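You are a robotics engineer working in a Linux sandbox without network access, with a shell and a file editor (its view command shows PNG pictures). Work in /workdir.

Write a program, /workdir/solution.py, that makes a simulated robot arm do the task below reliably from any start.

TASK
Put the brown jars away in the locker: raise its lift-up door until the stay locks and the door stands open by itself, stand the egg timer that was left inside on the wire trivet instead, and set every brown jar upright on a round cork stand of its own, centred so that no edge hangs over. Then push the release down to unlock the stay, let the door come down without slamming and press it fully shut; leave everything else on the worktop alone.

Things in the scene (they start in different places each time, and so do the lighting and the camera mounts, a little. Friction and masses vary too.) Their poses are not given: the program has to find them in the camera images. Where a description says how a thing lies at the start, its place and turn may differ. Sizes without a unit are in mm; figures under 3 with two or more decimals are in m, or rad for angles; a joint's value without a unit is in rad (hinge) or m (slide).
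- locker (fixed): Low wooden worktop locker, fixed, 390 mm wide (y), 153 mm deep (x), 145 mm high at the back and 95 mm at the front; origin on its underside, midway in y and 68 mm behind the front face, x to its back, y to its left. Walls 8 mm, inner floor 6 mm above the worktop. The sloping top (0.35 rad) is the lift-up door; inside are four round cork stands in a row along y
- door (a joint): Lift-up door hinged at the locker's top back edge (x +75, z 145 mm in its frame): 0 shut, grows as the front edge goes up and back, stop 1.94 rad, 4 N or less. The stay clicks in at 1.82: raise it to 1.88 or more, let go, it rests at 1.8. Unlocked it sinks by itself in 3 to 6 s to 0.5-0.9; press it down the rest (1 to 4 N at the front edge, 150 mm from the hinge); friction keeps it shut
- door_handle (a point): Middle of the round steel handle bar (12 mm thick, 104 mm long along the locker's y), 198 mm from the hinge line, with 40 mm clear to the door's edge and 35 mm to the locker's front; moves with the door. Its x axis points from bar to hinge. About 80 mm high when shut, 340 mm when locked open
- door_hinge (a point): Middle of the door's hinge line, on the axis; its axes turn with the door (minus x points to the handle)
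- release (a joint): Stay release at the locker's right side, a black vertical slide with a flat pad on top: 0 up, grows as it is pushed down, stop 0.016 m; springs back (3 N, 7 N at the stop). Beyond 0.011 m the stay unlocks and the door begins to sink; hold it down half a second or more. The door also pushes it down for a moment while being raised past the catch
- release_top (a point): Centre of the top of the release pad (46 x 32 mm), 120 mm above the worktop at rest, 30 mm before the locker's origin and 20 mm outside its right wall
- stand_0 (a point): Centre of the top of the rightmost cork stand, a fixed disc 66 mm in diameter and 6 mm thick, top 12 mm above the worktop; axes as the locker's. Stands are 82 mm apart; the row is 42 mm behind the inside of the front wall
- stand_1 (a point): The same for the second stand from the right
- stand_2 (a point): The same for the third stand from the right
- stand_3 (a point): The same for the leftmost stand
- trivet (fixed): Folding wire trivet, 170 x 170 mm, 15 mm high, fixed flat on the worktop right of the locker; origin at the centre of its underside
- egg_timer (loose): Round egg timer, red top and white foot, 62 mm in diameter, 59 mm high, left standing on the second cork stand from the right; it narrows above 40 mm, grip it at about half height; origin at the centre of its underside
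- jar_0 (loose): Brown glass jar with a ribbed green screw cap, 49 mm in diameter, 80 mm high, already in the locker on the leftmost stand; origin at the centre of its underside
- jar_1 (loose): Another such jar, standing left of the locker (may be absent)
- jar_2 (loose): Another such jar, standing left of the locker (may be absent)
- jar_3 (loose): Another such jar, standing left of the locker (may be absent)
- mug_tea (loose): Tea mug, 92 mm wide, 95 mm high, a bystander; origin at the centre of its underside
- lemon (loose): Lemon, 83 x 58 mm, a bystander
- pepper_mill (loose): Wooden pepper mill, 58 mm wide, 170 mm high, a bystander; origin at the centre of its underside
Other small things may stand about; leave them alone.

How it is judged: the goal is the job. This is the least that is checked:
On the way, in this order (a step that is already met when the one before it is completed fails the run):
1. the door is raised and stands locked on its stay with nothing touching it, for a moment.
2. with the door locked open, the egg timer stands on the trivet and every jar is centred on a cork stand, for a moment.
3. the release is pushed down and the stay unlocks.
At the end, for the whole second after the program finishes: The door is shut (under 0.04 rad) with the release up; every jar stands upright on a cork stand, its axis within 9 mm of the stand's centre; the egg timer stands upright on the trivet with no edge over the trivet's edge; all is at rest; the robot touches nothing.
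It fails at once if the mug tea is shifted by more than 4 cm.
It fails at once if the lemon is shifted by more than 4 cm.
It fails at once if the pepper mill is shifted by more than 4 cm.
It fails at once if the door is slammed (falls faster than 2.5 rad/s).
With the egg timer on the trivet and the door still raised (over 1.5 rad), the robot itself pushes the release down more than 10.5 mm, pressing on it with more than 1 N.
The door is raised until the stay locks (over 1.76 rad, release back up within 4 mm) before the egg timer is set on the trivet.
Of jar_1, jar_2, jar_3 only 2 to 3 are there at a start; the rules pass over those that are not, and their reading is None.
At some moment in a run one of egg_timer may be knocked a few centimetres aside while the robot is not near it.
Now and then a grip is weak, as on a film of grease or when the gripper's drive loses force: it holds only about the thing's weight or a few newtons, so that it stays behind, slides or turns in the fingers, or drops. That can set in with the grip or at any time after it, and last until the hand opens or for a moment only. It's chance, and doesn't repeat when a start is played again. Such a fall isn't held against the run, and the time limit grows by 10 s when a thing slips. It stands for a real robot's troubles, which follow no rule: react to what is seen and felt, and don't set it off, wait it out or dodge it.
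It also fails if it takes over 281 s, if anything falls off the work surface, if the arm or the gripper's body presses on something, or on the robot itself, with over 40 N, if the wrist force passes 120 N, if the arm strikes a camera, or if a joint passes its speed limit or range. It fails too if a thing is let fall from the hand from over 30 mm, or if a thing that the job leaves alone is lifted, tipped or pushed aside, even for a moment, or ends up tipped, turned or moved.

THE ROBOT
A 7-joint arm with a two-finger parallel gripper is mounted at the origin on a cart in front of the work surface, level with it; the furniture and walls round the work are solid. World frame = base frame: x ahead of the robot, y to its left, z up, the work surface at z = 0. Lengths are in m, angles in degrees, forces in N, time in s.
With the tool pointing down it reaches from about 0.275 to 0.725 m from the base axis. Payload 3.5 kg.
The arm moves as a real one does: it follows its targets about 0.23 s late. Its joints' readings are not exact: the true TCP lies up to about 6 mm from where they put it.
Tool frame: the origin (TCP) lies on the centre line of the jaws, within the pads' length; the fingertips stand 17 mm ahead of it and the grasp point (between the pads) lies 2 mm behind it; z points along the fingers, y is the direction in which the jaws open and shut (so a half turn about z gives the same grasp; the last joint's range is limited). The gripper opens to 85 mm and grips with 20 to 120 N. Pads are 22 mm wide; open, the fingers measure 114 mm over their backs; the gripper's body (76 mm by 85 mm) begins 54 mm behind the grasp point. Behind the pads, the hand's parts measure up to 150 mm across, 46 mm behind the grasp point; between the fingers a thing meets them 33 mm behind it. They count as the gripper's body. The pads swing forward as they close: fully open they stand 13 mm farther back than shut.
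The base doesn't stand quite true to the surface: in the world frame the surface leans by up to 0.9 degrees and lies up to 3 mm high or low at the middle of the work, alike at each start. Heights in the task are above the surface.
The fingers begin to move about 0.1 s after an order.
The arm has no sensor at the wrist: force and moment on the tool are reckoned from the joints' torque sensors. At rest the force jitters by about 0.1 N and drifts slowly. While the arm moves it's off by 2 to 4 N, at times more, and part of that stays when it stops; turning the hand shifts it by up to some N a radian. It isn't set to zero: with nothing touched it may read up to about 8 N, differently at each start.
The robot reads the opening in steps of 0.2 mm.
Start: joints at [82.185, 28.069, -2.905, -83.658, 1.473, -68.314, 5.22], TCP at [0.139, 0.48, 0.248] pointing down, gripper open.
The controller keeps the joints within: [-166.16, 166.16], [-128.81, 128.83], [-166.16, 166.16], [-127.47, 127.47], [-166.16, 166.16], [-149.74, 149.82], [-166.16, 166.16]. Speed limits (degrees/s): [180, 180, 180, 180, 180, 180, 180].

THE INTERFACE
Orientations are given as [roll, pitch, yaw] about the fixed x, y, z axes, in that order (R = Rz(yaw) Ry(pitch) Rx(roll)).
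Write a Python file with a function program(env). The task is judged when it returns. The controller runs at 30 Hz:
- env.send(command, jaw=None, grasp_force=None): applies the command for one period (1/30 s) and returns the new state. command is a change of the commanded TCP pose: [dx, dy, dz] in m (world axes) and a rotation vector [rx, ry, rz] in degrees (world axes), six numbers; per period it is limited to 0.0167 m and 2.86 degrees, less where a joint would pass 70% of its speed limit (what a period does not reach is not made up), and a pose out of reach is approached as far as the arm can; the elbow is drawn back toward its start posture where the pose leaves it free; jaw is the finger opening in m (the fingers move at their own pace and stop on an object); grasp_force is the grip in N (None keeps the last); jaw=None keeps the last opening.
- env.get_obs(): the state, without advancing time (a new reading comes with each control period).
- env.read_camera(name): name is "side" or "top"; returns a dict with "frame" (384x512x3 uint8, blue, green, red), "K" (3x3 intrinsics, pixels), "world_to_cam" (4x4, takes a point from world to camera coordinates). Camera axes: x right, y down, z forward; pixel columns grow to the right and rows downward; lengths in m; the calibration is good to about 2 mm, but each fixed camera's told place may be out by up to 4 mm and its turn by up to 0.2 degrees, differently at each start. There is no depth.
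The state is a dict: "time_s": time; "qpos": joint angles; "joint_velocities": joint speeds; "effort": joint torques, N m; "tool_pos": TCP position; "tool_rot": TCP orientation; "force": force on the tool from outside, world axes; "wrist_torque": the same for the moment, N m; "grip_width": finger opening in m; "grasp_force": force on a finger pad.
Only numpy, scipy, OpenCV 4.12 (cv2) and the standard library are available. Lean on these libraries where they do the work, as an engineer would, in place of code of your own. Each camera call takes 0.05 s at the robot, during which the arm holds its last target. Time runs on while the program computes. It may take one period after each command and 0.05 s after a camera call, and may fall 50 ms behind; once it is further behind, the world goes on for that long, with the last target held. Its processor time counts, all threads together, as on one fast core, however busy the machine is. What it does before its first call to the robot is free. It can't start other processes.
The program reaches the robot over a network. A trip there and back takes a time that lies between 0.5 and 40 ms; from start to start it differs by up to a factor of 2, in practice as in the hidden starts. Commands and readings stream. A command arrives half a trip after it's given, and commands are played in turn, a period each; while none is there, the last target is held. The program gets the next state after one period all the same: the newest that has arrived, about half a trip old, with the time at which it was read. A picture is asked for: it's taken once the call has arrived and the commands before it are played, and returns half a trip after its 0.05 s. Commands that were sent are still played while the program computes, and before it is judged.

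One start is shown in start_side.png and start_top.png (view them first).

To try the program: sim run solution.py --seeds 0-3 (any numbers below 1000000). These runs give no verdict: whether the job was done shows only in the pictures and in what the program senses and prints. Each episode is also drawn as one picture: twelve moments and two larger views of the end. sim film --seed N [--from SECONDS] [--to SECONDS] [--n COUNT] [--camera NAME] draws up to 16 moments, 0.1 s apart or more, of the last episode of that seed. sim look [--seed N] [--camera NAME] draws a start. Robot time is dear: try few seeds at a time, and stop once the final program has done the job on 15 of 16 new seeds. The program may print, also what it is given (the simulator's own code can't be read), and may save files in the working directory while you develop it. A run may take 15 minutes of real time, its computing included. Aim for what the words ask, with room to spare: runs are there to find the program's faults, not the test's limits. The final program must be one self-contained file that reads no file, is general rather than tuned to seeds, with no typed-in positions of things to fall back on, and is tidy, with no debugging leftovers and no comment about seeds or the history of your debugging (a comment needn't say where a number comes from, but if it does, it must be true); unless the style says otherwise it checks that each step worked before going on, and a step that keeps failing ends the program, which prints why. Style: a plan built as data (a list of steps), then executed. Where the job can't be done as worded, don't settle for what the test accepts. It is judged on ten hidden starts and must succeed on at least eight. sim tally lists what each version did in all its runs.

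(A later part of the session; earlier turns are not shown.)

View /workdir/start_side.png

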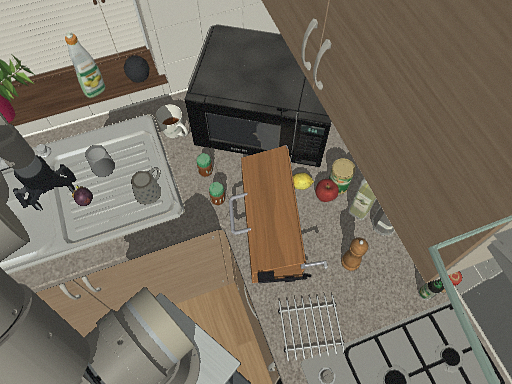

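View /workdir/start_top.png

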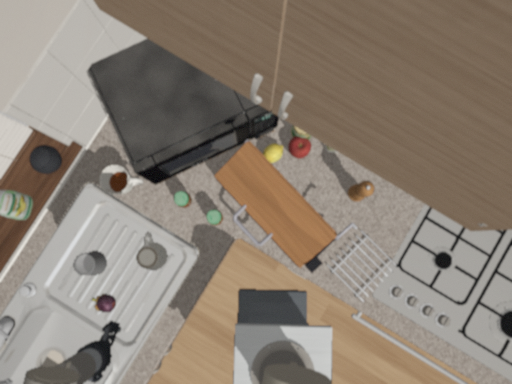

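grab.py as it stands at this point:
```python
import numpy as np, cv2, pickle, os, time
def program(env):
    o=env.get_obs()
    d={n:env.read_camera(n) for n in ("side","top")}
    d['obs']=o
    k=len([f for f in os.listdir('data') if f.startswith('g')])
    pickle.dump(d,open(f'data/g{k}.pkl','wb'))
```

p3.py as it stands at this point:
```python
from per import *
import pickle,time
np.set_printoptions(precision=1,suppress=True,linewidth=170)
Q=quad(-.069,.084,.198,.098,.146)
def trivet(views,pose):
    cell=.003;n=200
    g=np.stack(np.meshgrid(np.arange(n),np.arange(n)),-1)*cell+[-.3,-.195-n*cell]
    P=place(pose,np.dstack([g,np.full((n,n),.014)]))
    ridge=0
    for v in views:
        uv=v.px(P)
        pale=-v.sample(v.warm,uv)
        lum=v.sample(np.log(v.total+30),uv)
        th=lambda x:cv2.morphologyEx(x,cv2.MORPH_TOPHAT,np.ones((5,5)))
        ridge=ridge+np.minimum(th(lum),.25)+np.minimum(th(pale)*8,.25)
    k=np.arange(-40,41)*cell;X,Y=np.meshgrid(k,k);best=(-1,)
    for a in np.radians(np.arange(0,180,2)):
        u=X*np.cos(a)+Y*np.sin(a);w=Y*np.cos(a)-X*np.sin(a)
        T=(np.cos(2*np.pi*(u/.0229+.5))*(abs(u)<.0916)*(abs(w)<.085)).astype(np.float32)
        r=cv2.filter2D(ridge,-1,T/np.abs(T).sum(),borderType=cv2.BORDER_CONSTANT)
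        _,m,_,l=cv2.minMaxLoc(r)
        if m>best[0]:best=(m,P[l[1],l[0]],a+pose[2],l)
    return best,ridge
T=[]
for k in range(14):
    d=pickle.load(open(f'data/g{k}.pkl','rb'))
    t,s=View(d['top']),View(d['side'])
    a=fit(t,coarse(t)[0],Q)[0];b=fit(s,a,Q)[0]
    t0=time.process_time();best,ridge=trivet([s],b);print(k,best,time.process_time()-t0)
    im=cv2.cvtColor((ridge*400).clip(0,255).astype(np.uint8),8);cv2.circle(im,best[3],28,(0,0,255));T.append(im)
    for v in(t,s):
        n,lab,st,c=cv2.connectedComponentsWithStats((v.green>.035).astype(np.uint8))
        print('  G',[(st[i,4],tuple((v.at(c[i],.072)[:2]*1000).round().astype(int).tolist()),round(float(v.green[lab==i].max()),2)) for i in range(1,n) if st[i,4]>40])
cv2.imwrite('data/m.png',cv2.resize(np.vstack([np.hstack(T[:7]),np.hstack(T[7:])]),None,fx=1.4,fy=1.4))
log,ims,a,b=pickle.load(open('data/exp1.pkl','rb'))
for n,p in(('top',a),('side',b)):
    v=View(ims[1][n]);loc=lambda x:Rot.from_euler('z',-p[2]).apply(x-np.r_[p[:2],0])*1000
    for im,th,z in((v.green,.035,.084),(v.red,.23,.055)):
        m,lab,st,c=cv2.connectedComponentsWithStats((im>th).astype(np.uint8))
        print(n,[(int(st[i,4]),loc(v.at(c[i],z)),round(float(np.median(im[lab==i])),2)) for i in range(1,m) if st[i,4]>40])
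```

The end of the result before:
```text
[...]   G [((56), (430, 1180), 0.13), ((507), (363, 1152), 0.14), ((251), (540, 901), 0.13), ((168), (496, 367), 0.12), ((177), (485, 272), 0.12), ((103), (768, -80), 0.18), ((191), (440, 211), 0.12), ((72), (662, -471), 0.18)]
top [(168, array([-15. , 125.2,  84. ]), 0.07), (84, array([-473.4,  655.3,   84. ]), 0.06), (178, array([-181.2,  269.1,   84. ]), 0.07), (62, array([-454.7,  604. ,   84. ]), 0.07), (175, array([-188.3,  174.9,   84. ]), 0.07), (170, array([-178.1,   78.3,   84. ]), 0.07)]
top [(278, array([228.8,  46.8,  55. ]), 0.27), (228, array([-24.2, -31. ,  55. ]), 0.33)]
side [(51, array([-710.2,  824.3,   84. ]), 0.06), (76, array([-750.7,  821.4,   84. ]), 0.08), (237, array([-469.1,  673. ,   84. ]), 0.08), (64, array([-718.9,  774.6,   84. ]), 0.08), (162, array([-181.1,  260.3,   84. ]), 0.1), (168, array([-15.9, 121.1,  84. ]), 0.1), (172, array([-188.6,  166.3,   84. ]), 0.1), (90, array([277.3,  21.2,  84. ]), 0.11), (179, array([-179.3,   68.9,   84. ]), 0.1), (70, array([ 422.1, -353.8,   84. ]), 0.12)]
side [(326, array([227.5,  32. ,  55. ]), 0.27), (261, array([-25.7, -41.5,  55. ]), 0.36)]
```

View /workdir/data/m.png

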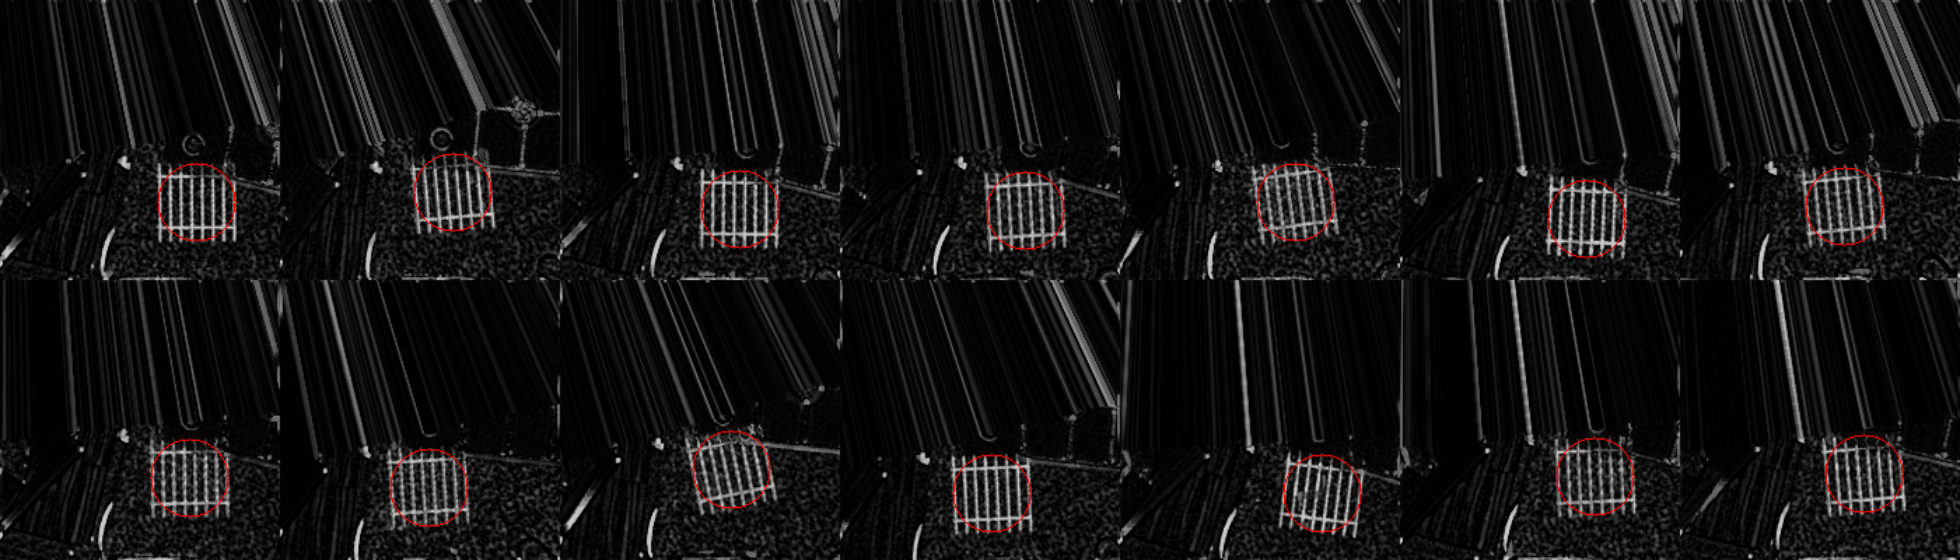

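```bash
cd /workdir; cat > solution.py <<'E'
"""Put the brown jars away in the locker with the lift-up door.

The job is a list of steps (see build_plan). Each has an action and a check made on fresh
pictures; the action is repeated until the check holds or its tries are used up.

Lengths are in m, angles in rad, forces in N. Things are located in the world as the top camera
sees it; the offset from there to the arm's own readings is learned while working.
"""
from collections import namedtuple
from functools import partial

import cv2
import numpy as np
from scipy.ndimage import map_coordinates
from scipy.optimize import least_squares
from scipy.spatial import ConvexHull
from scipy.spatial.transform import Rotation

UP = np.array([0.0, 0.0, 1.0])
PERIOD = 1 / 30

# The locker, in its own frame.
FRONT, BACK, HALF_WIDTH, WALL = -0.068, 0.085, 0.195, 0.008
FRONT_HEIGHT, BACK_HEIGHT = 0.095, 0.145
LID_OUTLINE = np.array([[-0.069, -0.198, 0.098], [0.084, -0.198, 0.146],
                        [0.084, 0.198, 0.146], [-0.069, 0.198, 0.098]])
HINGE = np.array([0.075, 0.0, 0.145])
SLOPE, DOOR_LENGTH, HANDLE_RADIUS = 0.345, 0.152, 0.198
DOOR_LOCKED, DOOR_RAISED = 1.8, 1.92
RELEASE_TOP, RELEASE_TRAVEL = np.array([-0.030, -0.215, 0.120]), 0.016
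STAND_TOP = 0.012
STANDS = np.array([[-0.018, y, STAND_TOP] for y in (-0.123, -0.041, 0.041, 0.123)])

TRIVET_HALF, TRIVET_TOP, TRIVET_WIRE_PITCH = 0.085, 0.015, 0.0229

# grip: height of the TCP above the thing's foot; mark: the same for its coloured top.
Kind = namedtuple("Kind", "name radius height grip mark")
JAR = Kind("jar", 0.0245, 0.080, 0.058, 0.072)
TIMER = Kind("egg timer", 0.031, 0.059, 0.032, 0.042)
HIGH_JAR_GRIP = 0.068  # keeps the knuckles above the side walls at the outer stands

# The hand.
FINGERTIP = 0.017
FULL_OPENING = 0.085
GRIP_FORCE, HANDLE_FORCE = 40, 25
TRAVEL_HEIGHT = 0.205
LOOKOUT, LOOKOUT_YAW = np.array([0.20, 0.38, 0.30]), 0.5  # out of both cameras' way
REACH = 0.76


class Trouble(Exception):
    """An action went wrong; looking again and retrying may help."""


class Failure(Exception):
    """The job cannot go on."""


def distance(a, b):
    """Horizontal distance between two points."""
    return np.hypot(a[0] - b[0], a[1] - b[1])


def heading(yaw):
    return np.array([np.cos(yaw), np.sin(yaw), 0.0])


def hand_rotation(yaw, lean=0.0):
    """Hand pointing down, jaws across `yaw`, fingers swung toward `yaw` by `lean`."""
    return Rotation.from_euler("xyz", [np.pi, -lean, yaw])


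def door_point(angle, radius, y=0.0):
    """A point of the door, in the locker's frame."""
    return HINGE + [-radius * np.cos(angle - SLOPE), y, radius * np.sin(angle - SLOPE)]


def door_normal(angle):
    """The direction in which the door's points move as it opens, in the locker's frame."""
    return np.array([np.sin(angle - SLOPE), 0.0, np.cos(angle - SLOPE)])


def door_corners(angle):
    return np.array([door_point(angle, radius, y)
                     for radius in (0, DOOR_LENGTH) for y in (-HALF_WIDTH, HALF_WIDTH)])


class Frame:
    """A frame on the worktop, turned about the vertical."""

    def __init__(self, x, y, yaw):
        self.origin, self.yaw = np.array([x, y, 0.0]), yaw
        self.axes = Rotation.from_euler("z", yaw).as_matrix().T

    def world(self, points):
        return np.asarray(points) @ self.axes + self.origin

    def local(self, points):
        return (np.asarray(points) - self.origin) @ self.axes.T


# ---------------------------------------------------------------- seeing

class View:
    """One picture, with its projection and colour measures that hardly depend on the light."""

    def __init__(self, shot, shift=(0, 0, 0)):
        self.projection = shot["K"] @ shot["world_to_cam"][:3]
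        self.projection[:, 3] += self.projection[:, :3] @ shift
        self.inverse = np.linalg.inv(self.projection[:, :3])
        self.eye = -self.inverse @ self.projection[:, 3]
        blue, green, red = cv2.split(cv2.GaussianBlur(shot["frame"].astype(np.float32), (0, 0), 0.7))
        self.light = blue + green + red + 30
        self.red_excess = red - green
        self.red = self.red_excess / self.light
        self.warm = (red - blue) / self.light
        self.green = (green - np.maximum(red, blue)) / self.light

    def pixels(self, points):
        image = np.asarray(points) @ self.projection[:, :3].T + self.projection[:, 3]
        return image[..., :2] / image[..., 2:]

    def points(self, pixels, height):
        """Where the pixels' rays meet the level plane at `height`."""
        rays = np.asarray(pixels, float) @ self.inverse[:, :2].T + self.inverse[:, 2]
        return self.eye + rays * (height - self.eye[2]) / rays[..., 2:]

    def hull_mask(self, points):
        corners = cv2.convexHull(np.round(self.pixels(points) * 16).astype(np.int32))
        return cv2.fillConvexPoly(np.zeros(self.red.shape, np.uint8), corners, 1, shift=4) > 0


def sample(image, pixels):
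    return map_coordinates(image, [pixels[..., 1], pixels[..., 0]], order=1)


def blobs(mask, min_area, opening=1):
    """The pixels (column, row) of each connected region that is large enough."""
    mask = cv2.morphologyEx(mask.astype(np.uint8), cv2.MORPH_OPEN, np.ones((opening, opening)))
    count, labels, stats, _ = cv2.connectedComponentsWithStats(mask)
    return [np.argwhere(labels == i)[:, ::-1].astype(float)
            for i in range(1, count) if stats[i, cv2.CC_STAT_AREA] >= min_area]


def guess_locker(top):
    """Rough (x, y, yaw) of the shut locker, from the wood-coloured region of its lid's size."""
    guesses = []
    for blob in blobs((top.red > 0.075) & (top.red < 0.17) & (top.light > 150), 2000, opening=7):
        outline = top.points(blob, LID_OUTLINE[:, 2].mean())[:, :2].astype(np.float32)
        centre, (depth, width), degrees = cv2.minAreaRect(outline)
        if depth > width:
            depth, width, degrees = width, depth, degrees + 90
        back = heading(np.radians(degrees))[:2]
        back *= np.sign(back @ centre)
        misfit = abs(depth - (BACK - FRONT)) + abs(width - 2 * HALF_WIDTH)
        guesses.append((misfit, (*centre, np.arctan2(back[1], back[0]))))
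    if not guesses or min(guesses)[0] > 0.08:
        raise Failure("the locker is not to be seen")
    return np.array(min(guesses)[1])


def fit_locker(view, pose):
    """Refine (x, y, yaw) so that the lid's outline lies on the picture's edges."""
    def sides(pose):
        starts = view.pixels(Frame(*pose).world(LID_OUTLINE))
        runs = np.roll(starts, -1, axis=0) - starts
        normals = runs[:, ::-1] * [1, -1] / np.linalg.norm(runs, axis=1, keepdims=True)
        normals *= np.sign(np.sum(normals * (starts - starts.mean(0)), axis=1, keepdims=True))
        return starts[:, None], runs[:, None], normals[:, None]

    def misfit(pose, edges):
        starts, _, normals = sides(pose)
        return np.sum((edges - starts) * normals, axis=-1).ravel()

    for search in (8, 3):
        starts, runs, normals = sides(pose)
        along = starts + np.linspace(0.1, 0.9, 30)[:, None] * runs
        offsets = np.arange(-search, search + 0.1, 0.25)
        outward = normals[:, :, None]
        probes = along[:, :, None] + offsets[:, None] * outward
        drop = sample(view.red_excess, probes - outward) - sample(view.red_excess, probes + outward)
        weights = np.maximum(drop - 0.7 * drop.max(-1, keepdims=True), 0) + 1e-9
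        edges = along + (weights @ offsets / weights.sum(-1))[..., None] * normals
        pose = least_squares(misfit, pose, args=(edges,), loss="cauchy", f_scale=0.7).x
    return pose


def find_trivet(side, locker):
    """Match a grid of pale wires to the worktop right of the locker."""
    cell = 0.003
    x, y = np.meshgrid(np.arange(-0.25, 0.35, cell), -np.arange(HALF_WIDTH, 0.65, cell))
    ground = locker.world(np.dstack([x, y, np.full_like(x, TRIVET_TOP)]))
    pixels = side.pixels(ground)
    wires = sum(np.minimum(cv2.morphologyEx(sample(image, pixels), cv2.MORPH_TOPHAT, np.ones((5, 5))), 0.25)
                for image in (np.log(side.light), -8 * side.warm))
    x, y = np.meshgrid(np.arange(-40, 41) * cell, -np.arange(-40, 41) * cell)
    matches = []
    for turn in np.radians(np.arange(0, 180, 3)):
        across, along = x * np.cos(turn) + y * np.sin(turn), y * np.cos(turn) - x * np.sin(turn)
        inside = (abs(across) < 4 * TRIVET_WIRE_PITCH) & (abs(along) < TRIVET_HALF)
        pattern = -np.cos(2 * np.pi * across / TRIVET_WIRE_PITCH) * inside
        scores = cv2.filter2D(wires, -1, pattern / abs(pattern).sum(), borderType=cv2.BORDER_CONSTANT)
        _, score, _, (column, row) = cv2.minMaxLoc(scores)
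        matches.append((score, *ground[row, column, :2], locker.yaw + turn))
    score, *pose = max(matches)
    if score < 0.04:
        raise Failure("the trivet is not to be seen")
    return Frame(*pose)


def solid(points):
    """The bounding planes of the points' convex hull."""
    return np.unique(ConvexHull(points).equations.round(6), axis=0)


def column(outline, height):
    """A solid that stands on the worktop."""
    return solid([[x, y, z] for x, y in np.asarray(outline)[:, :2] for z in (-0.1, height)])


def post(centre, radius, height):
    return column([centre + radius * heading(a) for a in np.arange(12) * np.pi / 6], height)


# foot: centre of the underside when upright.
Thing = namedtuple("Thing", "kind foot upright")


class Scene:
    """What the cameras tell: the fixed things, found once, and the latest state of the rest."""

    def __init__(self, env):
        self.env = env
        top, side_shot = View(env.read_camera("top")), env.read_camera("side")
        pose = fit_locker(top, guess_locker(top))
        self.locker = Frame(*pose)
        self.side_shift = np.append((fit_locker(View(side_shot), pose) - pose)[:2], 0)
        self.trivet = find_trivet(View(side_shot, self.side_shift), self.locker)
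        self.stands = self.locker.world(STANDS)
        self.wood = np.median(top.red[top.hull_mask(self.locker.world(LID_OUTLINE))])
        # The timer is still hidden, so whatever is red now is a bystander.
        self.red_bystanders = [top.points(blob.mean(0), 0.06) for blob in blobs(top.red > 0.2, 100, opening=5)]
        self.fixtures = (self.locker_solids() + self.microwave_solids(top)
                         + [post(centre, 0.055, 0.10) for centre in self.red_bystanders])
        self.look()

    def locker_solids(self):
        """The walls, the release and the door locked open."""
        def block(xs, ys, tops):
            return [[x, y, z] for x, top in zip(xs, tops) for y in ys for z in (-0.1, top)]

        ends, slope = (-HALF_WIDTH, HALF_WIDTH), (FRONT_HEIGHT, BACK_HEIGHT)
        skins = [0.006 * sign * door_normal(DOOR_LOCKED) for sign in (-1, 1)]
        handle = np.array([door_point(DOOR_LOCKED, radius, y)
                           for radius in (DOOR_LENGTH, HANDLE_RADIUS + 0.006) for y in (-0.058, 0.058)])
        parts = [block((FRONT, FRONT + WALL), ends, (FRONT_HEIGHT,) * 2),
                 block((BACK - WALL, BACK), ends, (BACK_HEIGHT,) * 2),
                 block((FRONT, BACK), (HALF_WIDTH - WALL, HALF_WIDTH), slope),
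                 block((FRONT, BACK), (WALL - HALF_WIDTH, -HALF_WIDTH), slope),
                 block((-0.053, BACK), (-0.231, -HALF_WIDTH), (RELEASE_TOP[2],) * 2),
                 np.vstack([door_corners(DOOR_LOCKED) + skin for skin in skins]),
                 np.vstack([handle + skin for skin in skins])]
        return [solid(self.locker.world(part)) for part in parts]

    def microwave_solids(self, top):
        """Large black regions beyond the locker's left end are taken to be tall."""
        outlines = [top.points(blob, 0.0) for blob in blobs(top.light < 0.4 * np.median(top.light), 500, opening=3)]
        return [column(outline[ConvexHull(outline[:, :2]).vertices], 0.30) for outline in outlines
                if np.all(self.locker.local(outline.mean(0))[:2] > [-0.2, HALF_WIDTH])]

    def look(self):
        top = View(self.env.read_camera("top"))
        side = View(self.env.read_camera("side"), self.side_shift)
        self.door = self.door_angle((top, side))
        self.jars = self.find_jars(top, side)
        self.timer = self.find_timer(top, side)

    def door_angle(self, views):
        """The angle at which the door best covers the wood seen outside the locker's body."""
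        angles = np.arange(0, 1.95, 0.03)
        body = self.locker.world(np.vstack([LID_OUTLINE, LID_OUTLINE * [1, 1, 0]]))
        doors = [self.locker.world(door_corners(angle)) for angle in angles]
        scores = np.zeros(len(angles))
        for view in views:
            wood = np.where((view.red > 0.68 * self.wood) & (view.red < 1.6 * self.wood), 1, -1)
            wood[view.hull_mask(body)] = 0
            scores += [wood[view.hull_mask(door)].sum() for door in doors]
        return angles[np.argmax(scores)]

    def inside(self, point):
        x, y, _ = self.locker.local(point)
        return FRONT < x < BACK and abs(y) < HALF_WIDTH

    def on_trivet(self, point, margin=0.0):
        return abs(self.trivet.local(point)[:2]).max() < TRIVET_HALF - margin

    def foot(self, kind, top, pixel):
        """Where an upright thing stands whose coloured top is seen at `pixel`."""
        point = top.points(pixel, kind.mark)
        ground = STAND_TOP if self.inside(point) else TRIVET_TOP if self.on_trivet(point) else 0.0
        return top.points(pixel, ground + kind.mark) - kind.mark * UP

    def find_jars(self, top, side):
        jars = []
        for cap in blobs(top.green > 0.035, 40):
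            foot = self.foot(JAR, top, cap.mean(0))
            if np.hypot(*foot[:2]) > REACH or self.locker.local(foot)[0] > BACK:
                continue
            lid = side.pixels([foot + JAR.mark * UP])
            jars.append(Thing(JAR, foot, len(cap) > 130 and sample(side.green, lid)[0] > 0.035))
        return jars

    def find_timer(self, top, side):
        tops = [blob for blob in blobs(top.red > 0.22, 60, opening=5)
                if all(distance(top.points(blob.mean(0), 0.06), other) > 0.05 for other in self.red_bystanders)]
        if not tops:
            return None
        dome = max(tops, key=len)
        foot = self.foot(TIMER, top, dome.mean(0))
        crown = side.pixels([foot + (TIMER.height - 0.005) * UP])
        return Thing(TIMER, foot, len(dome) > 170 and sample(side.red, crown)[0] > 0.2)

    def obstacles(self, apart_from):
        """Everything the hand must keep clear of while it handles one thing."""
        others = [thing for thing in [*self.jars, self.timer] if thing and thing is not apart_from]
        return self.fixtures + [post(thing.foot, thing.kind.radius, thing.foot[2] + thing.kind.height)
                                for thing in others]


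# ---------------------------------------------------------------- room for the hand

def hand_spheres(opening):
    """Centres (tool frame) and radii of spheres that fill the hand and wrist."""
    half, back = opening / 2, 0.013 * (opening / FULL_OPENING) ** 2.3
    finger = [(0.004, half + 0.007, z - back, 0.0075) for z in (0.010, -0.003, -0.015)]
    knuckle = [(0.004, half + 0.022, -0.036 - back, 0.0105), (0.004, half / 2 + 0.041, -0.063, 0.011),
               (0.004, 0.060, -0.085, 0.012), (0.010, 0.7 * half + 0.008, -0.045, 0.010)]
    palm = [(0.028, 0.008, -0.066, 0.010), (0.022, 0.030, -0.066, 0.010)]
    spheres = [(i * x, j * y, z, r) for x, y, z, r in finger + knuckle + palm for i in (-1, 1) for j in (-1, 1)]
    spheres += [(0, 0, -z, 0.042) for z in np.arange(0.10, 0.30, 0.025)] + [(0, 0, -0.344, 0.060)]
    spheres = np.array(spheres)
    return spheres[:, :3], spheres[:, 3]


def clearance(obstacles, tcp, rotation, opening, way_out):
    """The least gap round the hand at `tcp` and as it withdraws along `way_out`."""
    centres, radii = hand_spheres(opening)
    centres = tcp + rotation.apply(centres) + np.arange(0, 0.13, 0.03)[:, None, None] * way_out
    return min(((centres @ planes[:, :3].T + planes[:, 3]).max(-1) - radii).min() for planes in obstacles)


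Hold = namedtuple("Hold", "score gap yaw opening")


def best_hold(scene, obstacles, tcp, lean, openings, along_fingers):
    """The turn and opening of the hand that leave most room; ties go to the locker's own turn."""
    holds = []
    for turn in np.radians(np.arange(-60, 120, 10)):
        rotation = hand_rotation(scene.locker.yaw + turn, lean)
        way_out = rotation.apply(-UP) if along_fingers else UP
        for opening in openings:
            gap = clearance(obstacles, tcp, rotation, opening, way_out)
            enough = 0.006 if scene.inside(tcp) else 0.025
            score = min(gap, enough) - 0.002 * abs(turn) + 0.3 * opening
            holds.append(Hold(score, gap, scene.locker.yaw + turn, opening))
    return max(holds)


# ---------------------------------------------------------------- moving

class Arm:
    """Cartesian moves that watch the force on the tool and the thing in the fingers."""

    def __init__(self, env):
        self.env = env
        self.state = env.get_obs()
        self.held_width = None
        self.usual_force = self.force
        self.synchronise()

    @property
    def position(self):
        return np.array(self.state["tool_pos"])

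    @property
    def force(self):
        return np.array(self.state["force"])

    @property
    def width(self):
        return self.state["grip_width"]

    def synchronise(self):
        """At rest and touching nothing, the target is where the arm is."""
        self.target = self.position
        self.rotation = Rotation.from_euler("xyz", self.state["tool_rot"], degrees=True)

    def step(self, target=None, rotation=None, **gripper):
        target = self.target if target is None else target
        rotation = self.rotation if rotation is None else rotation
        turn = (rotation * self.rotation.inv()).as_rotvec(degrees=True)
        self.state = self.env.send(np.append(target - self.target, turn), **gripper)
        self.target, self.rotation = target, rotation
        self.usual_force = 0.95 * self.usual_force + 0.05 * self.force
        if self.held_width and self.width < 0.5 * self.held_width:
            self.held_width = None
            raise Trouble("it slipped out of the fingers")

    def wait(self, seconds, **gripper):
        for _ in range(round(seconds / PERIOD)):
            self.step(**gripper)

    def move(self, target, rotation=None, speed=0.25, guarded=True, **gripper):
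        """A smooth straight move at a mean `speed`."""
        start, start_rotation = self.target, self.rotation
        turn = np.zeros(3) if rotation is None else (rotation * start_rotation.inv()).as_rotvec()
        length = np.linalg.norm(target - start)
        seconds = max(length / speed, np.linalg.norm(turn) / 0.85, 2 * np.sqrt(length), 0.2)
        for share in (1 - np.cos(np.linspace(0, np.pi, round(seconds / PERIOD) + 1)[1:])) / 2:
            self.step(start + share * (target - start), Rotation.from_rotvec(share * turn) * start_rotation, **gripper)
            if guarded and np.linalg.norm(self.force - self.usual_force) > 20:
                self.halt()
                raise Trouble("the hand bumped into something")

    def halt(self):
        """Take back what the arm still lags behind its target."""
        stop = self.position
        while (length := np.linalg.norm(stop - self.target)) > 1e-6:
            self.step(self.target + (stop - self.target) * min(1, 0.012 / length))

    def feel(self, target, speed, limit, rest_force):
        """Creep to `target`; stop and return True if something resists with `limit`."""
        way = target - self.target
        length = np.linalg.norm(way)
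        for point in np.linspace(self.target, target, int(length / speed / PERIOD) + 2)[1:]:
            self.step(point)
            if (rest_force - self.force) @ way > limit * length:
                self.halt()
                return True
        return False

    def rest(self):
        """Let the arm catch up, and return the force it reads there."""
        self.wait(0.35)
        return self.force

    def grip(self, force):
        """Close the fingers and return the opening at which they stop."""
        self.wait(0.3, jaw=0.0, grasp_force=force)
        for _ in range(12):
            before = self.width
            self.wait(0.1)
            if abs(self.width - before) < 0.0003:
                break
        return self.width

    def let_go(self, opening):
        self.held_width = None
        self.wait(0.5, jaw=opening)


# ---------------------------------------------------------------- the actions

class Robot:
    """The actions and checks that the plan is made of."""

    def __init__(self, env):
        self.scene = Scene(env)
        self.arm = Arm(env)
        # What to add to a point seen by the top camera to get the arm's reading of it.
        self.offset = self.scene.side_shift / 2
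        self.offset_covariance = 0.004 ** 2 * np.eye(2)
        self.last_placing = None
        self.pressed_shut = False

    def at_locker(self, point):
        return self.scene.locker.world(point) + self.offset

    def learn_offset(self, sensitivity, error, noise):
        """Kalman update from an `error` that is `sensitivity` times the offset's own error."""
        spread = self.offset_covariance
        gain = spread @ sensitivity.T @ np.linalg.inv(
            sensitivity @ spread @ sensitivity.T + noise ** 2 * np.eye(len(error)))
        self.offset = self.offset - np.append(gain @ error, 0)
        self.offset_covariance = spread - gain @ sensitivity @ spread + 0.001 ** 2 * np.eye(2)

    def learn_from_placing(self):
        """Correct the offset by how far the jar just set down is seen to have missed."""
        if self.last_placing and self.scene.jars:
            goal, sensitivity = self.last_placing
            jar = min(self.scene.jars, key=lambda jar: distance(jar.foot, goal))
            if jar.upright and distance(jar.foot, goal) < 0.015:
                self.learn_offset(sensitivity, (jar.foot - goal)[:2], 0.0015)
        self.last_placing = None

    def withdraw_and_look(self):
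        arm = self.arm
        if arm.target[2] < TRAVEL_HEIGHT - 0.01:
            way_out = arm.rotation.apply(-UP)
            arm.move(arm.target + way_out * (TRAVEL_HEIGHT - arm.target[2]) / way_out[2], guarded=False)
        x, y, z = self.scene.locker.local(arm.target)
        if x > -0.12 and y < -0.1:  # go round the front of the door
            arm.move(self.at_locker([-0.08, -0.08, max(z, TRAVEL_HEIGHT)]), hand_rotation(self.scene.locker.yaw))
        arm.move(LOOKOUT, hand_rotation(LOOKOUT_YAW))
        arm.wait(0.4)
        self.scene.look()
        arm.wait(0.1)
        arm.synchronise()
        self.learn_from_placing()

    def watch_door_settle(self):
        for _ in range(10):
            before = self.scene.door
            self.arm.wait(0.7)
            self.scene.look()
            if abs(self.scene.door - before) < 0.02:
                return

    # The door.

    def grip_handle(self, angle):
        arm, locker = self.arm, self.scene.locker
        back = locker.axes[0]
        bar = self.at_locker(door_point(angle, HANDLE_RADIUS))
        arm.move(bar * [1, 1, 0] + max(bar[2] + 0.08, TRAVEL_HEIGHT) * UP,
                 hand_rotation(locker.yaw + np.pi / 2), jaw=0.040)
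        arm.move(bar + 0.035 * UP)
        if arm.feel(bar, 0.025, 8, arm.rest()):
            raise Trouble("a finger landed on something beside the handle")
        rest_force = arm.rest()
        width = arm.grip(HANDLE_FORCE)
        if not 0.008 < width < 0.016:
            raise Trouble(f"the fingers closed to {width * 1000:.0f} mm instead of on the handle")
        for _ in range(20):  # give way until the hand is centred on the bar
            arm.step(arm.target + back * np.clip((arm.force - rest_force) @ back, -15, 15) * 0.001 * PERIOD)
        if angle < 0.05:
            self.learn_offset(back[None, :2], np.array([(bar - arm.position) @ back]), 0.0015)
        arm.held_width = width
        return rest_force

    def swing_door_up(self, angle, rest_force):
        """Follow the handle's arc to near the door's stop, giving way across the arc."""
        arm, locker = self.arm, self.scene.locker
        first, speed = angle, 0.0
        drift = arm.target - locker.world(door_point(angle, HANDLE_RADIUS))
        while angle < DOOR_RAISED:
            speed = min(speed + 0.6 * PERIOD, 0.4, 0.1 + 1.5 * max(DOOR_LOCKED - angle, 0))
            angle += speed * PERIOD
            force, tangent = arm.force - rest_force, door_normal(angle) @ locker.axes
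            across = force - (force @ tangent) * tangent
            drift = drift + np.clip(across - np.clip(across, -3, 3), -20, 20) * 0.0006 * PERIOD
            # The hand leans toward the robot as it rises, away from the wall cupboard.
            lean = Rotation.from_rotvec(-0.14 * (angle - first) * locker.axes[1])
            arm.step(locker.world(door_point(angle, HANDLE_RADIUS)) + drift,
                     lean * hand_rotation(locker.yaw + np.pi / 2))
            if -force @ tangent > (14 if angle > DOOR_LOCKED + 0.07 else 25):
                arm.halt()
                break
        arm.wait(0.3)

    def raise_door(self):
        arm = self.arm
        if self.scene.door > 0.1:
            self.watch_door_settle()
        angle = self.scene.door if self.scene.door > 0.1 else 0.0
        try:
            self.swing_door_up(angle, self.grip_handle(angle))
        finally:
            high = arm.target[2] > 0.3
            arm.let_go(0.07 if high else 0.04)
            arm.move(arm.target + arm.rotation.apply(-0.06 * UP), guarded=False)
            if high:
                arm.move(arm.target - 0.12 * self.scene.locker.axes[0])

    def push_release(self):
        """Press with shut fingers, the hand leaning outward so that the door sinks past it."""
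        arm, locker = self.arm, self.scene.locker
        rotation = Rotation.from_rotvec(0.25 * locker.axes[1]) * hand_rotation(locker.yaw + np.pi / 2, 0.44)
        pad = self.at_locker(RELEASE_TOP) + rotation.apply(-FINGERTIP * UP) + 0.005 * UP
        arm.move(self.at_locker([-0.10, -0.10, TRAVEL_HEIGHT]), hand_rotation(locker.yaw + np.pi / 2), jaw=0.0)
        arm.move(pad + 0.05 * UP, rotation)
        arm.move(pad + 0.012 * UP)
        bottomed = arm.feel(pad - (RELEASE_TRAVEL + 0.012) * UP, 0.012, 12, arm.rest())
        arm.wait(1.0)
        arm.move(pad + 0.05 * UP - 0.02 * locker.axes[1], guarded=False)
        arm.move(self.at_locker([-0.10, -0.24, 0.33]), hand_rotation(locker.yaw + 0.5))
        arm.move(self.at_locker([-0.12, -0.08, 0.35]))
        if not bottomed:
            raise Trouble("the release's stop was not felt")

    def press_door(self):
        """Push the door down along its arc with shut fingers, beside the handle, to its stop."""
        arm, locker = self.arm, self.scene.locker
        self.watch_door_settle()
        if self.scene.door > 1.2:
            raise Trouble("the door has not come down")

        def over_door(angle):
            return self.at_locker(door_point(angle, 0.130, -0.11) + (FINGERTIP + 0.008) * UP)

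        angle = self.scene.door + 0.22
        arm.move(over_door(angle) * [1, 1, 0] + 0.33 * UP, hand_rotation(locker.yaw), jaw=0.0)
        arm.move(over_door(angle))
        rest_force = arm.rest()
        stopped = False
        while angle > -0.12 and not stopped:
            angle -= np.clip(1.5 * (angle - 0.05), 0.08, 0.35) * PERIOD
            arm.step(over_door(angle))
            stopped = (arm.force - rest_force)[2] > 12
        arm.halt()
        arm.wait(0.3)
        self.pressed_shut = stopped and angle < 0.07
        arm.move(arm.target + 0.08 * UP, guarded=False)
        if not self.pressed_shut:
            raise Trouble("the door was not felt to meet the locker")

    # The loose things.

    def plan_transfer(self, thing, goal, grip):
        """The least lean of the hand, and the holds at both ends, that leave room."""
        scene, diameter = self.scene, 2 * thing.kind.radius
        obstacles = scene.obstacles(apart_from=thing)
        options = []
        for lean in np.radians([0, 5, 10, 15, 20]):
            pick = best_hold(scene, obstacles, thing.foot + grip * UP, lean,
                             (min(diameter + 0.026, FULL_OPENING), diameter + 0.014), along_fingers=True)
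            place = best_hold(scene, obstacles, goal + grip * UP, lean, (diameter + 0.009,), along_fingers=False)
            options.append((min(pick.gap, place.gap), lean, pick, place))
            if options[-1][0] > 0.004:
                break
        gap, lean, pick, place = max(options)
        if gap < -0.003:
            raise Failure(f"there is no room for the hand round the {thing.kind.name}")
        return lean, pick, place

    def travel(self, target, rotation, **gripper):
        """Move at travel height, keeping in front of the open door."""
        locker = self.scene.locker
        start, end = locker.local(self.arm.target), locker.local(target)
        if min(start[1], end[1]) < -0.25 and max(start[1], end[1]) > -0.2 and max(start[0], end[0]) > 0:
            corner = self.at_locker([-0.03, -0.24, max(start[2], end[2])])
            self.arm.move(corner, hand_rotation(locker.yaw) if start[1] > 0 else None, **gripper)
        self.arm.move(target, rotation, **gripper)

    def pick_up(self, kind, tcp, rotation, opening):
        arm = self.arm
        way_out = rotation.apply(-UP)
        above = tcp + way_out * min((TRAVEL_HEIGHT - tcp[2]) / way_out[2], 0.18)
        self.travel(above, rotation, jaw=opening)
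        arm.wait(0.15)
        arm.move(tcp + 0.042 * way_out)
        if arm.feel(tcp, 0.025, 7, arm.rest()) and (arm.position - tcp) @ way_out > 0.012:
            raise Trouble(f"a finger landed on the {kind.name} or beside it")
        arm.wait(0.2)
        width = arm.grip(GRIP_FORCE)
        if abs(width - 2 * kind.radius) > 0.008:
            arm.let_go(opening)
            raise Trouble(f"the fingers closed to {width * 1000:.0f} mm instead of on the {kind.name}")
        arm.held_width = width
        arm.move(above, guarded=False)

    def set_down(self, tcp, rotation, opening):
        arm = self.arm
        self.travel(tcp * [1, 1, 0] + TRAVEL_HEIGHT * UP, rotation)
        arm.wait(0.15)
        arm.move(tcp + 0.032 * UP)
        rest_force = arm.rest()
        if not arm.feel(tcp + 0.008 * UP, 0.022, 6, rest_force):
            arm.feel(tcp - 0.014 * UP, 0.012, 6, rest_force)
        arm.wait(0.2)
        arm.let_go(opening)
        arm.move(arm.target * [1, 1, 0] + TRAVEL_HEIGHT * UP, guarded=False)

    def transfer(self, thing, goal, grip):
        lean, pick, place = self.plan_transfer(thing, goal, grip)
        self.pick_up(thing.kind, thing.foot + grip * UP + self.offset, hand_rotation(pick.yaw, lean), pick.opening)
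        self.set_down(goal + grip * UP + self.offset, hand_rotation(place.yaw, lean), place.opening)
        if thing.kind is JAR:
            # The jaws centre the jar one way; the other way it keeps the error made in picking it up.
            self.last_placing = goal, np.eye(2) - np.outer(heading(place.yaw)[:2], heading(pick.yaw)[:2])

    def move_timer(self):
        timer = self.scene.timer
        if timer is None:
            raise Trouble("the egg timer is not to be seen")
        self.transfer(timer, self.scene.trivet.world(TRIVET_TOP * UP), TIMER.grip)

    def stow_jar(self, stand):
        scene = self.scene
        goal = scene.stands[stand]
        loose = [jar for jar in scene.jars
                 if distance(jar.foot, goal) < 0.04 or not jar.upright
                 or min(distance(jar.foot, other) for other in scene.stands) > 0.02]
        if not loose:
            raise Trouble("no jar is to be seen for this stand")
        jar = min(loose, key=lambda jar: (not scene.inside(jar.foot), distance(jar.foot, goal)))
        if not jar.upright:
            raise Failure("a jar has fallen over")
        self.transfer(jar, goal, HIGH_JAR_GRIP if stand in (0, 3) else JAR.grip)

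    # The checks.

    def door_is_locked(self):
        return self.scene.door > DOOR_LOCKED - 0.15

    def door_is_released(self):
        return self.scene.door < 1.4

    def door_is_shut(self):
        return self.pressed_shut and self.scene.door < 0.15

    def timer_is_on_trivet(self):
        timer = self.scene.timer
        return bool(timer and timer.upright and self.scene.on_trivet(timer.foot, TIMER.radius + 0.015))

    def jar_is_centred(self, stand, tolerance):
        return any(jar.upright and distance(jar.foot, self.scene.stands[stand]) < tolerance
                   for jar in self.scene.jars)


# ---------------------------------------------------------------- the plan

Step = namedtuple("Step", "name action check tries")


def build_plan(robot):
    count = len(robot.scene.jars)
    if not 1 <= count <= 3:
        raise Failure(f"{count} jars are seen beside the locker")
    free_stands = [2, 1, 0][:count]

    def jar_step(stand, tolerance):
        return Step(f"centre a jar on stand {stand}", partial(robot.stow_jar, stand),
                    partial(robot.jar_is_centred, stand, tolerance), 5)

    timer_step = Step("stand the egg timer on the trivet", robot.move_timer, robot.timer_is_on_trivet, 5)
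    return [
        Step("raise the door until the stay locks", robot.raise_door, robot.door_is_locked, 4),
        timer_step,
        *[jar_step(stand, 0.004) for stand in free_stands],
        # Things may have been disturbed since they were set down, so go over them again.
        *[jar_step(stand, 0.006) for stand in [3, *free_stands]],
        timer_step,
        Step("push the release", robot.push_release, robot.door_is_released, 3),
        Step("press the door shut", robot.press_door, robot.door_is_shut, 3),
        timer_step,
    ]


def execute(robot, step):
    for attempt in range(1, step.tries + 1):
        if step.check():
            return
        print(f"{robot.arm.state['time_s']:5.1f} s  {step.name} (try {attempt})")
        try:
            step.action()
        except Trouble as trouble:
            print(f"         {trouble}")
        robot.withdraw_and_look()
    if not step.check():
        raise Failure(f"could not {step.name} in {step.tries} tries")


def program(env):
    try:
        robot = Robot(env)
        for step in build_plan(robot):
            execute(robot, step)
    except (Failure, Trouble) as reason:
        print(f"Stopped: {reason}")
    else:
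        print("Done: every step was checked.")
E
cat > devtail.py <<'E'

# ---- development recorder
import pickle, os
class Rec:
    def __init__(s,env): s.env=env;s.log=[];s.ims=[];s.t=0
    def get_obs(s): return s.env.get_obs()
    def send(s,c,**k):
        o=s.env.send(c,**k);s.log.append((np.array(c),k,o));s.t=o['time_s'];return o
    def read_camera(s,n):
        d=s.env.read_camera(n);s.ims.append((s.t,n,d));return d
_program=program;_look=Scene.look;_learn=Robot.learn_offset;_plan=Robot.plan_transfer;_feel=Arm.feel;_grip=Arm.grip
mm=lambda x:np.round(np.array(x)*1000,1).tolist()
def look(s):
    _look(s);L=s.locker.local
    print('     door %.2f'%s.door,'jars',[(mm(L(j.foot)[:2]),int(j.upright)) for j in s.jars],'timer',s.timer and (mm(L(s.timer.foot)[:2]),mm(s.trivet.local(s.timer.foot)[:2]),int(s.timer.upright)))
Scene.look=look
def learn(s,*a):
    o=s.offset;_learn(s,*a);A=s.scene.locker.axes;print('     offset',mm(A@o),'->',mm(A@s.offset))
Robot.learn_offset=learn
def plan(s,*a):
    r=_plan(s,*a);print('     lean',round(np.degrees(r[0])),[(mm(h.gap),round(np.degrees(h.yaw-s.scene.locker.yaw)),mm(h.opening)) for h in r[1:]]);return r
Robot.plan_transfer=plan
def feel(s,t,*a):
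    r=_feel(s,t,*a)
    if r:print('     touch at z',mm(s.position[2]),'aim',mm(t[2]))
    return r
Arm.feel=feel
def grip(s,f):
    w=_grip(s,f);print('     width',mm(w),round(s.state['grasp_force']));return w
Arm.grip=grip
def program(env):
    r=Rec(env)
    try:_program(r)
    finally:
        k=len([f for f in os.listdir('data') if f.startswith('run')])
        while os.path.exists(f'data/run{k}.pkl'):k+=1
        pickle.dump((r.log,r.ims),open(f'data/run{k}.pkl','wb'));print('saved',k)
E
cat > offline.py <<'E'
import pickle,time,numpy as np,solution as S
class E:
    def __init__(s,d):s.d=d
    def read_camera(s,n):return s.d[n]
mm=lambda x:np.round(np.array(x)*1000).astype(int).tolist()
for k in range(14):
    e=E(pickle.load(open(f'data/g{k}.pkl','rb')));t=time.process_time();s=S.Scene(e);t1=time.process_time()
    r=S.Robot.__new__(S.Robot);r.scene=s
    P=[r.plan_transfer(j,s.stands[i],.058) for i,j in enumerate(s.jars)]
    print(k,s.door,mm(s.trivet.origin),len(s.fixtures),len(s.red_bystanders),[(mm(s.locker.local(j.foot)),bool(j.upright)) for j in s.jars],s.timer,round(t1-t,2),round(time.process_time()-t1,2))
    print('    ',[(p[0],[(mm(h.gap),round(np.degrees(h.yaw-s.locker.yaw)),mm(h.opening)) for h in p[1:]]) for p in P])
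log,ims,a,b=pickle.load(open('data/exp1.pkl','rb'))
e=E(ims[0]);s=S.Scene(e);e.d=ims[1];t=time.process_time();s.look();print(s.door,s.jars,s.timer,time.process_time()-t);r.scene=s
print(r.plan_transfer(s.timer,s.trivet.origin,.032))
E
python3 offline.py | sed 's/np.float64//g'
```

```text
0 0.0 [360, -285, 0] 10 2 [([-255, 290, 0], True), ([-129, 117, 0], True), ([-196, 171, 0], True)] None 0.6 0.17
     [((0.0), [(27, 60, 75), (6, -30, 58)]), ((0.0), [(21, 0, 75), (14, 0, 58)]), ((0.0), [(26, 0, 75), (14, 0, 58)])]
1 0.0 [349, -287, 0] 10 2 [([-182, 272, 0], True), ([-189, 177, 0], True), ([-179, 79, 0], True)] None 0.57 0.17
     [((0.0), [(29, 40, 75), (6, -30, 58)]), ((0.0), [(30, 50, 75), (14, 0, 58)]), ((0.0), [(31, -40, 75), (14, 0, 58)])]
2 0.0 [349, -269, 0] 10 2 [([-158, 128, 0], True), ([-270, 238, 0], True)] None 0.55 0.1
     [((0.0), [(48, 0, 75), (6, -30, 58)]), ((0.0), [(39, 0, 75), (14, 0, 58)])]
3 0.0 [352, -263, 0] 10 2 [([-161, 215, 0], True), ([-128, 146, 0], True), ([-199, 84, 0], True)] None 0.56 0.17
     [((0.0), [(29, -60, 75), (6, -30, 58)]), ((0.0), [(13, -10, 75), (14, 0, 58)]), ((0.0), [(33, 0, 75), (14, 0, 58)])]
4 0.0 [366, -278, 0] 10 2 [([-142, 229, 0], True), ([-188, 116, 0], True)] None 0.56 0.09
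     [((0.0), [(32, 0, 75), (6, -30, 58)]), ((0.0), [(33, 0, 75), (14, 0, 58)])]
5 0.0 [365, -263, 0] 10 2 [([-156, 250, 0], True), ([-265, 293, 0], True), ([-193, 180, 0], True)] None 0.39 0.1
     [((0.0), [(27, 50, 75), (6, -30, 58)]), ((0.0), [(24, 50, 75), (14, 0, 58)]), ((0.0), [(29, 40, 75), (14, 0, 58)])]
6 0.0 [354, -279, 0] 8 1 [([-155, 265, 0], True), ([-179, 157, 0], True), ([-189, 79, 0], True)] None 0.4 0.09
     [((0.0), [(30, 20, 75), (6, -30, 58)]), ((0.0), [(28, 60, 75), (14, 0, 58)]), ((0.0), [(28, 60, 75), (14, 0, 58)])]
7 0.0 [353, -278, 0] 10 2 [([-165, 245, 0], True), ([-170, 54, 0], True)] None 0.47 0.1
     [((0.0), [(23, 50, 75), (6, -30, 58)]), ((0.0), [(60, 0, 75), (14, 0, 58)])]
8 0.0 [354, -255, 0] 10 2 [([-203, 291, 0], True), ([-124, 141, 0], True), ([-212, 178, 0], True)] None 0.41 0.1
     [((0.0), [(25, 20, 75), (6, -30, 58)]), ((0.0), [(19, 0, 75), (14, 0, 58)]), ((0.0), [(25, 20, 75), (14, 0, 58)])]
9 0.0 [350, -284, 0] 10 2 [([-129, 267, 0], True), ([-213, 274, 0], True)] None 0.38 0.06
     [((0.0), [(17, 30, 75), (6, -30, 58)]), ((0.0), [(31, -30, 75), (14, 0, 58)])]
10 0.0 [356, -257, 0] 9 1 [([-132, 177, 0], True), ([-219, 185, 0], True), ([-182, 116, 0], True)] None 0.37 0.1
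     [((0.0), [(22, 20, 75), (6, -30, 58)]), ((0.0), [(28, -40, 75), (14, 0, 58)]), ((0.0), [(19, 90, 75), (14, 0, 58)])]
11 0.0 [363, -284, 0] 10 2 [([-228, 242, 0], True), ([-155, 161, 0], True), ([-209, 97, 0], True)] None 0.38 0.1
     [((0.0), [(25, 10, 75), (6, -30, 58)]), ((0.0), [(24, 10, 75), (14, 0, 58)]), ((0.0), [(29, 20, 75), (14, 0, 58)])]
12 0.0 [352, -276, 0] 10 2 [([-174, 252, 0], True), ([-182, 164, 0], True), ([-180, 56, 0], True)] None 0.38 0.1
     [((0.0), [(23, 50, 75), (6, -30, 58)]), ((0.0), [(31, 50, 75), (14, 0, 58)]), ((0.0), [(27, -30, 75), (14, 0, 58)])]
13 0.0 [349, -275, 0] 8 1 [([-235, 197, 0], True), ([-179, 119, 0], True), ([-169, 44, 0], True)] None 0.37 0.09
     [((0.0), [(29, -10, 75), (6, -30, 58)]), ((0.0), [(26, -60, 75), (14, 0, 58)]), ((0.0), [(26, -60, 75), (14, 0, 58)])]
1.8299999999999998 [Thing(kind=Kind(name='jar', radius=0.0245, height=0.08, grip=0.058, mark=0.072), foot=array([0.58048974, 0.17516308, 0.012     ]), upright=np.True_), Thing(kind=Kind(name='jar', radius=0.0245, height=0.08, grip=0.058, mark=0.072), foot=array([5.32360323e-01, 3.91819405e-01, 6.93889390e-17]), upright=np.True_), Thing(kind=Kind(name='jar', radius=0.0245, height=0.08, grip=0.058, mark=0.072), foot=array([4.70485111e-01, 3.19361758e-01, 6.93889390e-17]), upright=np.True_), Thing(kind=Kind(name='jar', radius=0.0245, height=0.08, grip=0.058, mark=0.072), foot=array([4.21271853e-01, 2.34645892e-01, 6.93889390e-17]), upright=np.True_)] Thing(kind=Kind(name='egg timer', radius=0.031, height=0.059, grip=0.032, mark=0.042), foot=array([0.48124117, 0.05451844, 0.012     ]), upright=np.True_) 0.06557764499999941
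((0.0), Hold(score=(0.029640518225013103), gap=(0.004140518225013101), yaw=(-0.6314955883743895), opening=0.085), Hold(score=(0.046299999999999994), gap=(0.08099970859445384), yaw=(-0.6314955883743895), opening=0.071))
```

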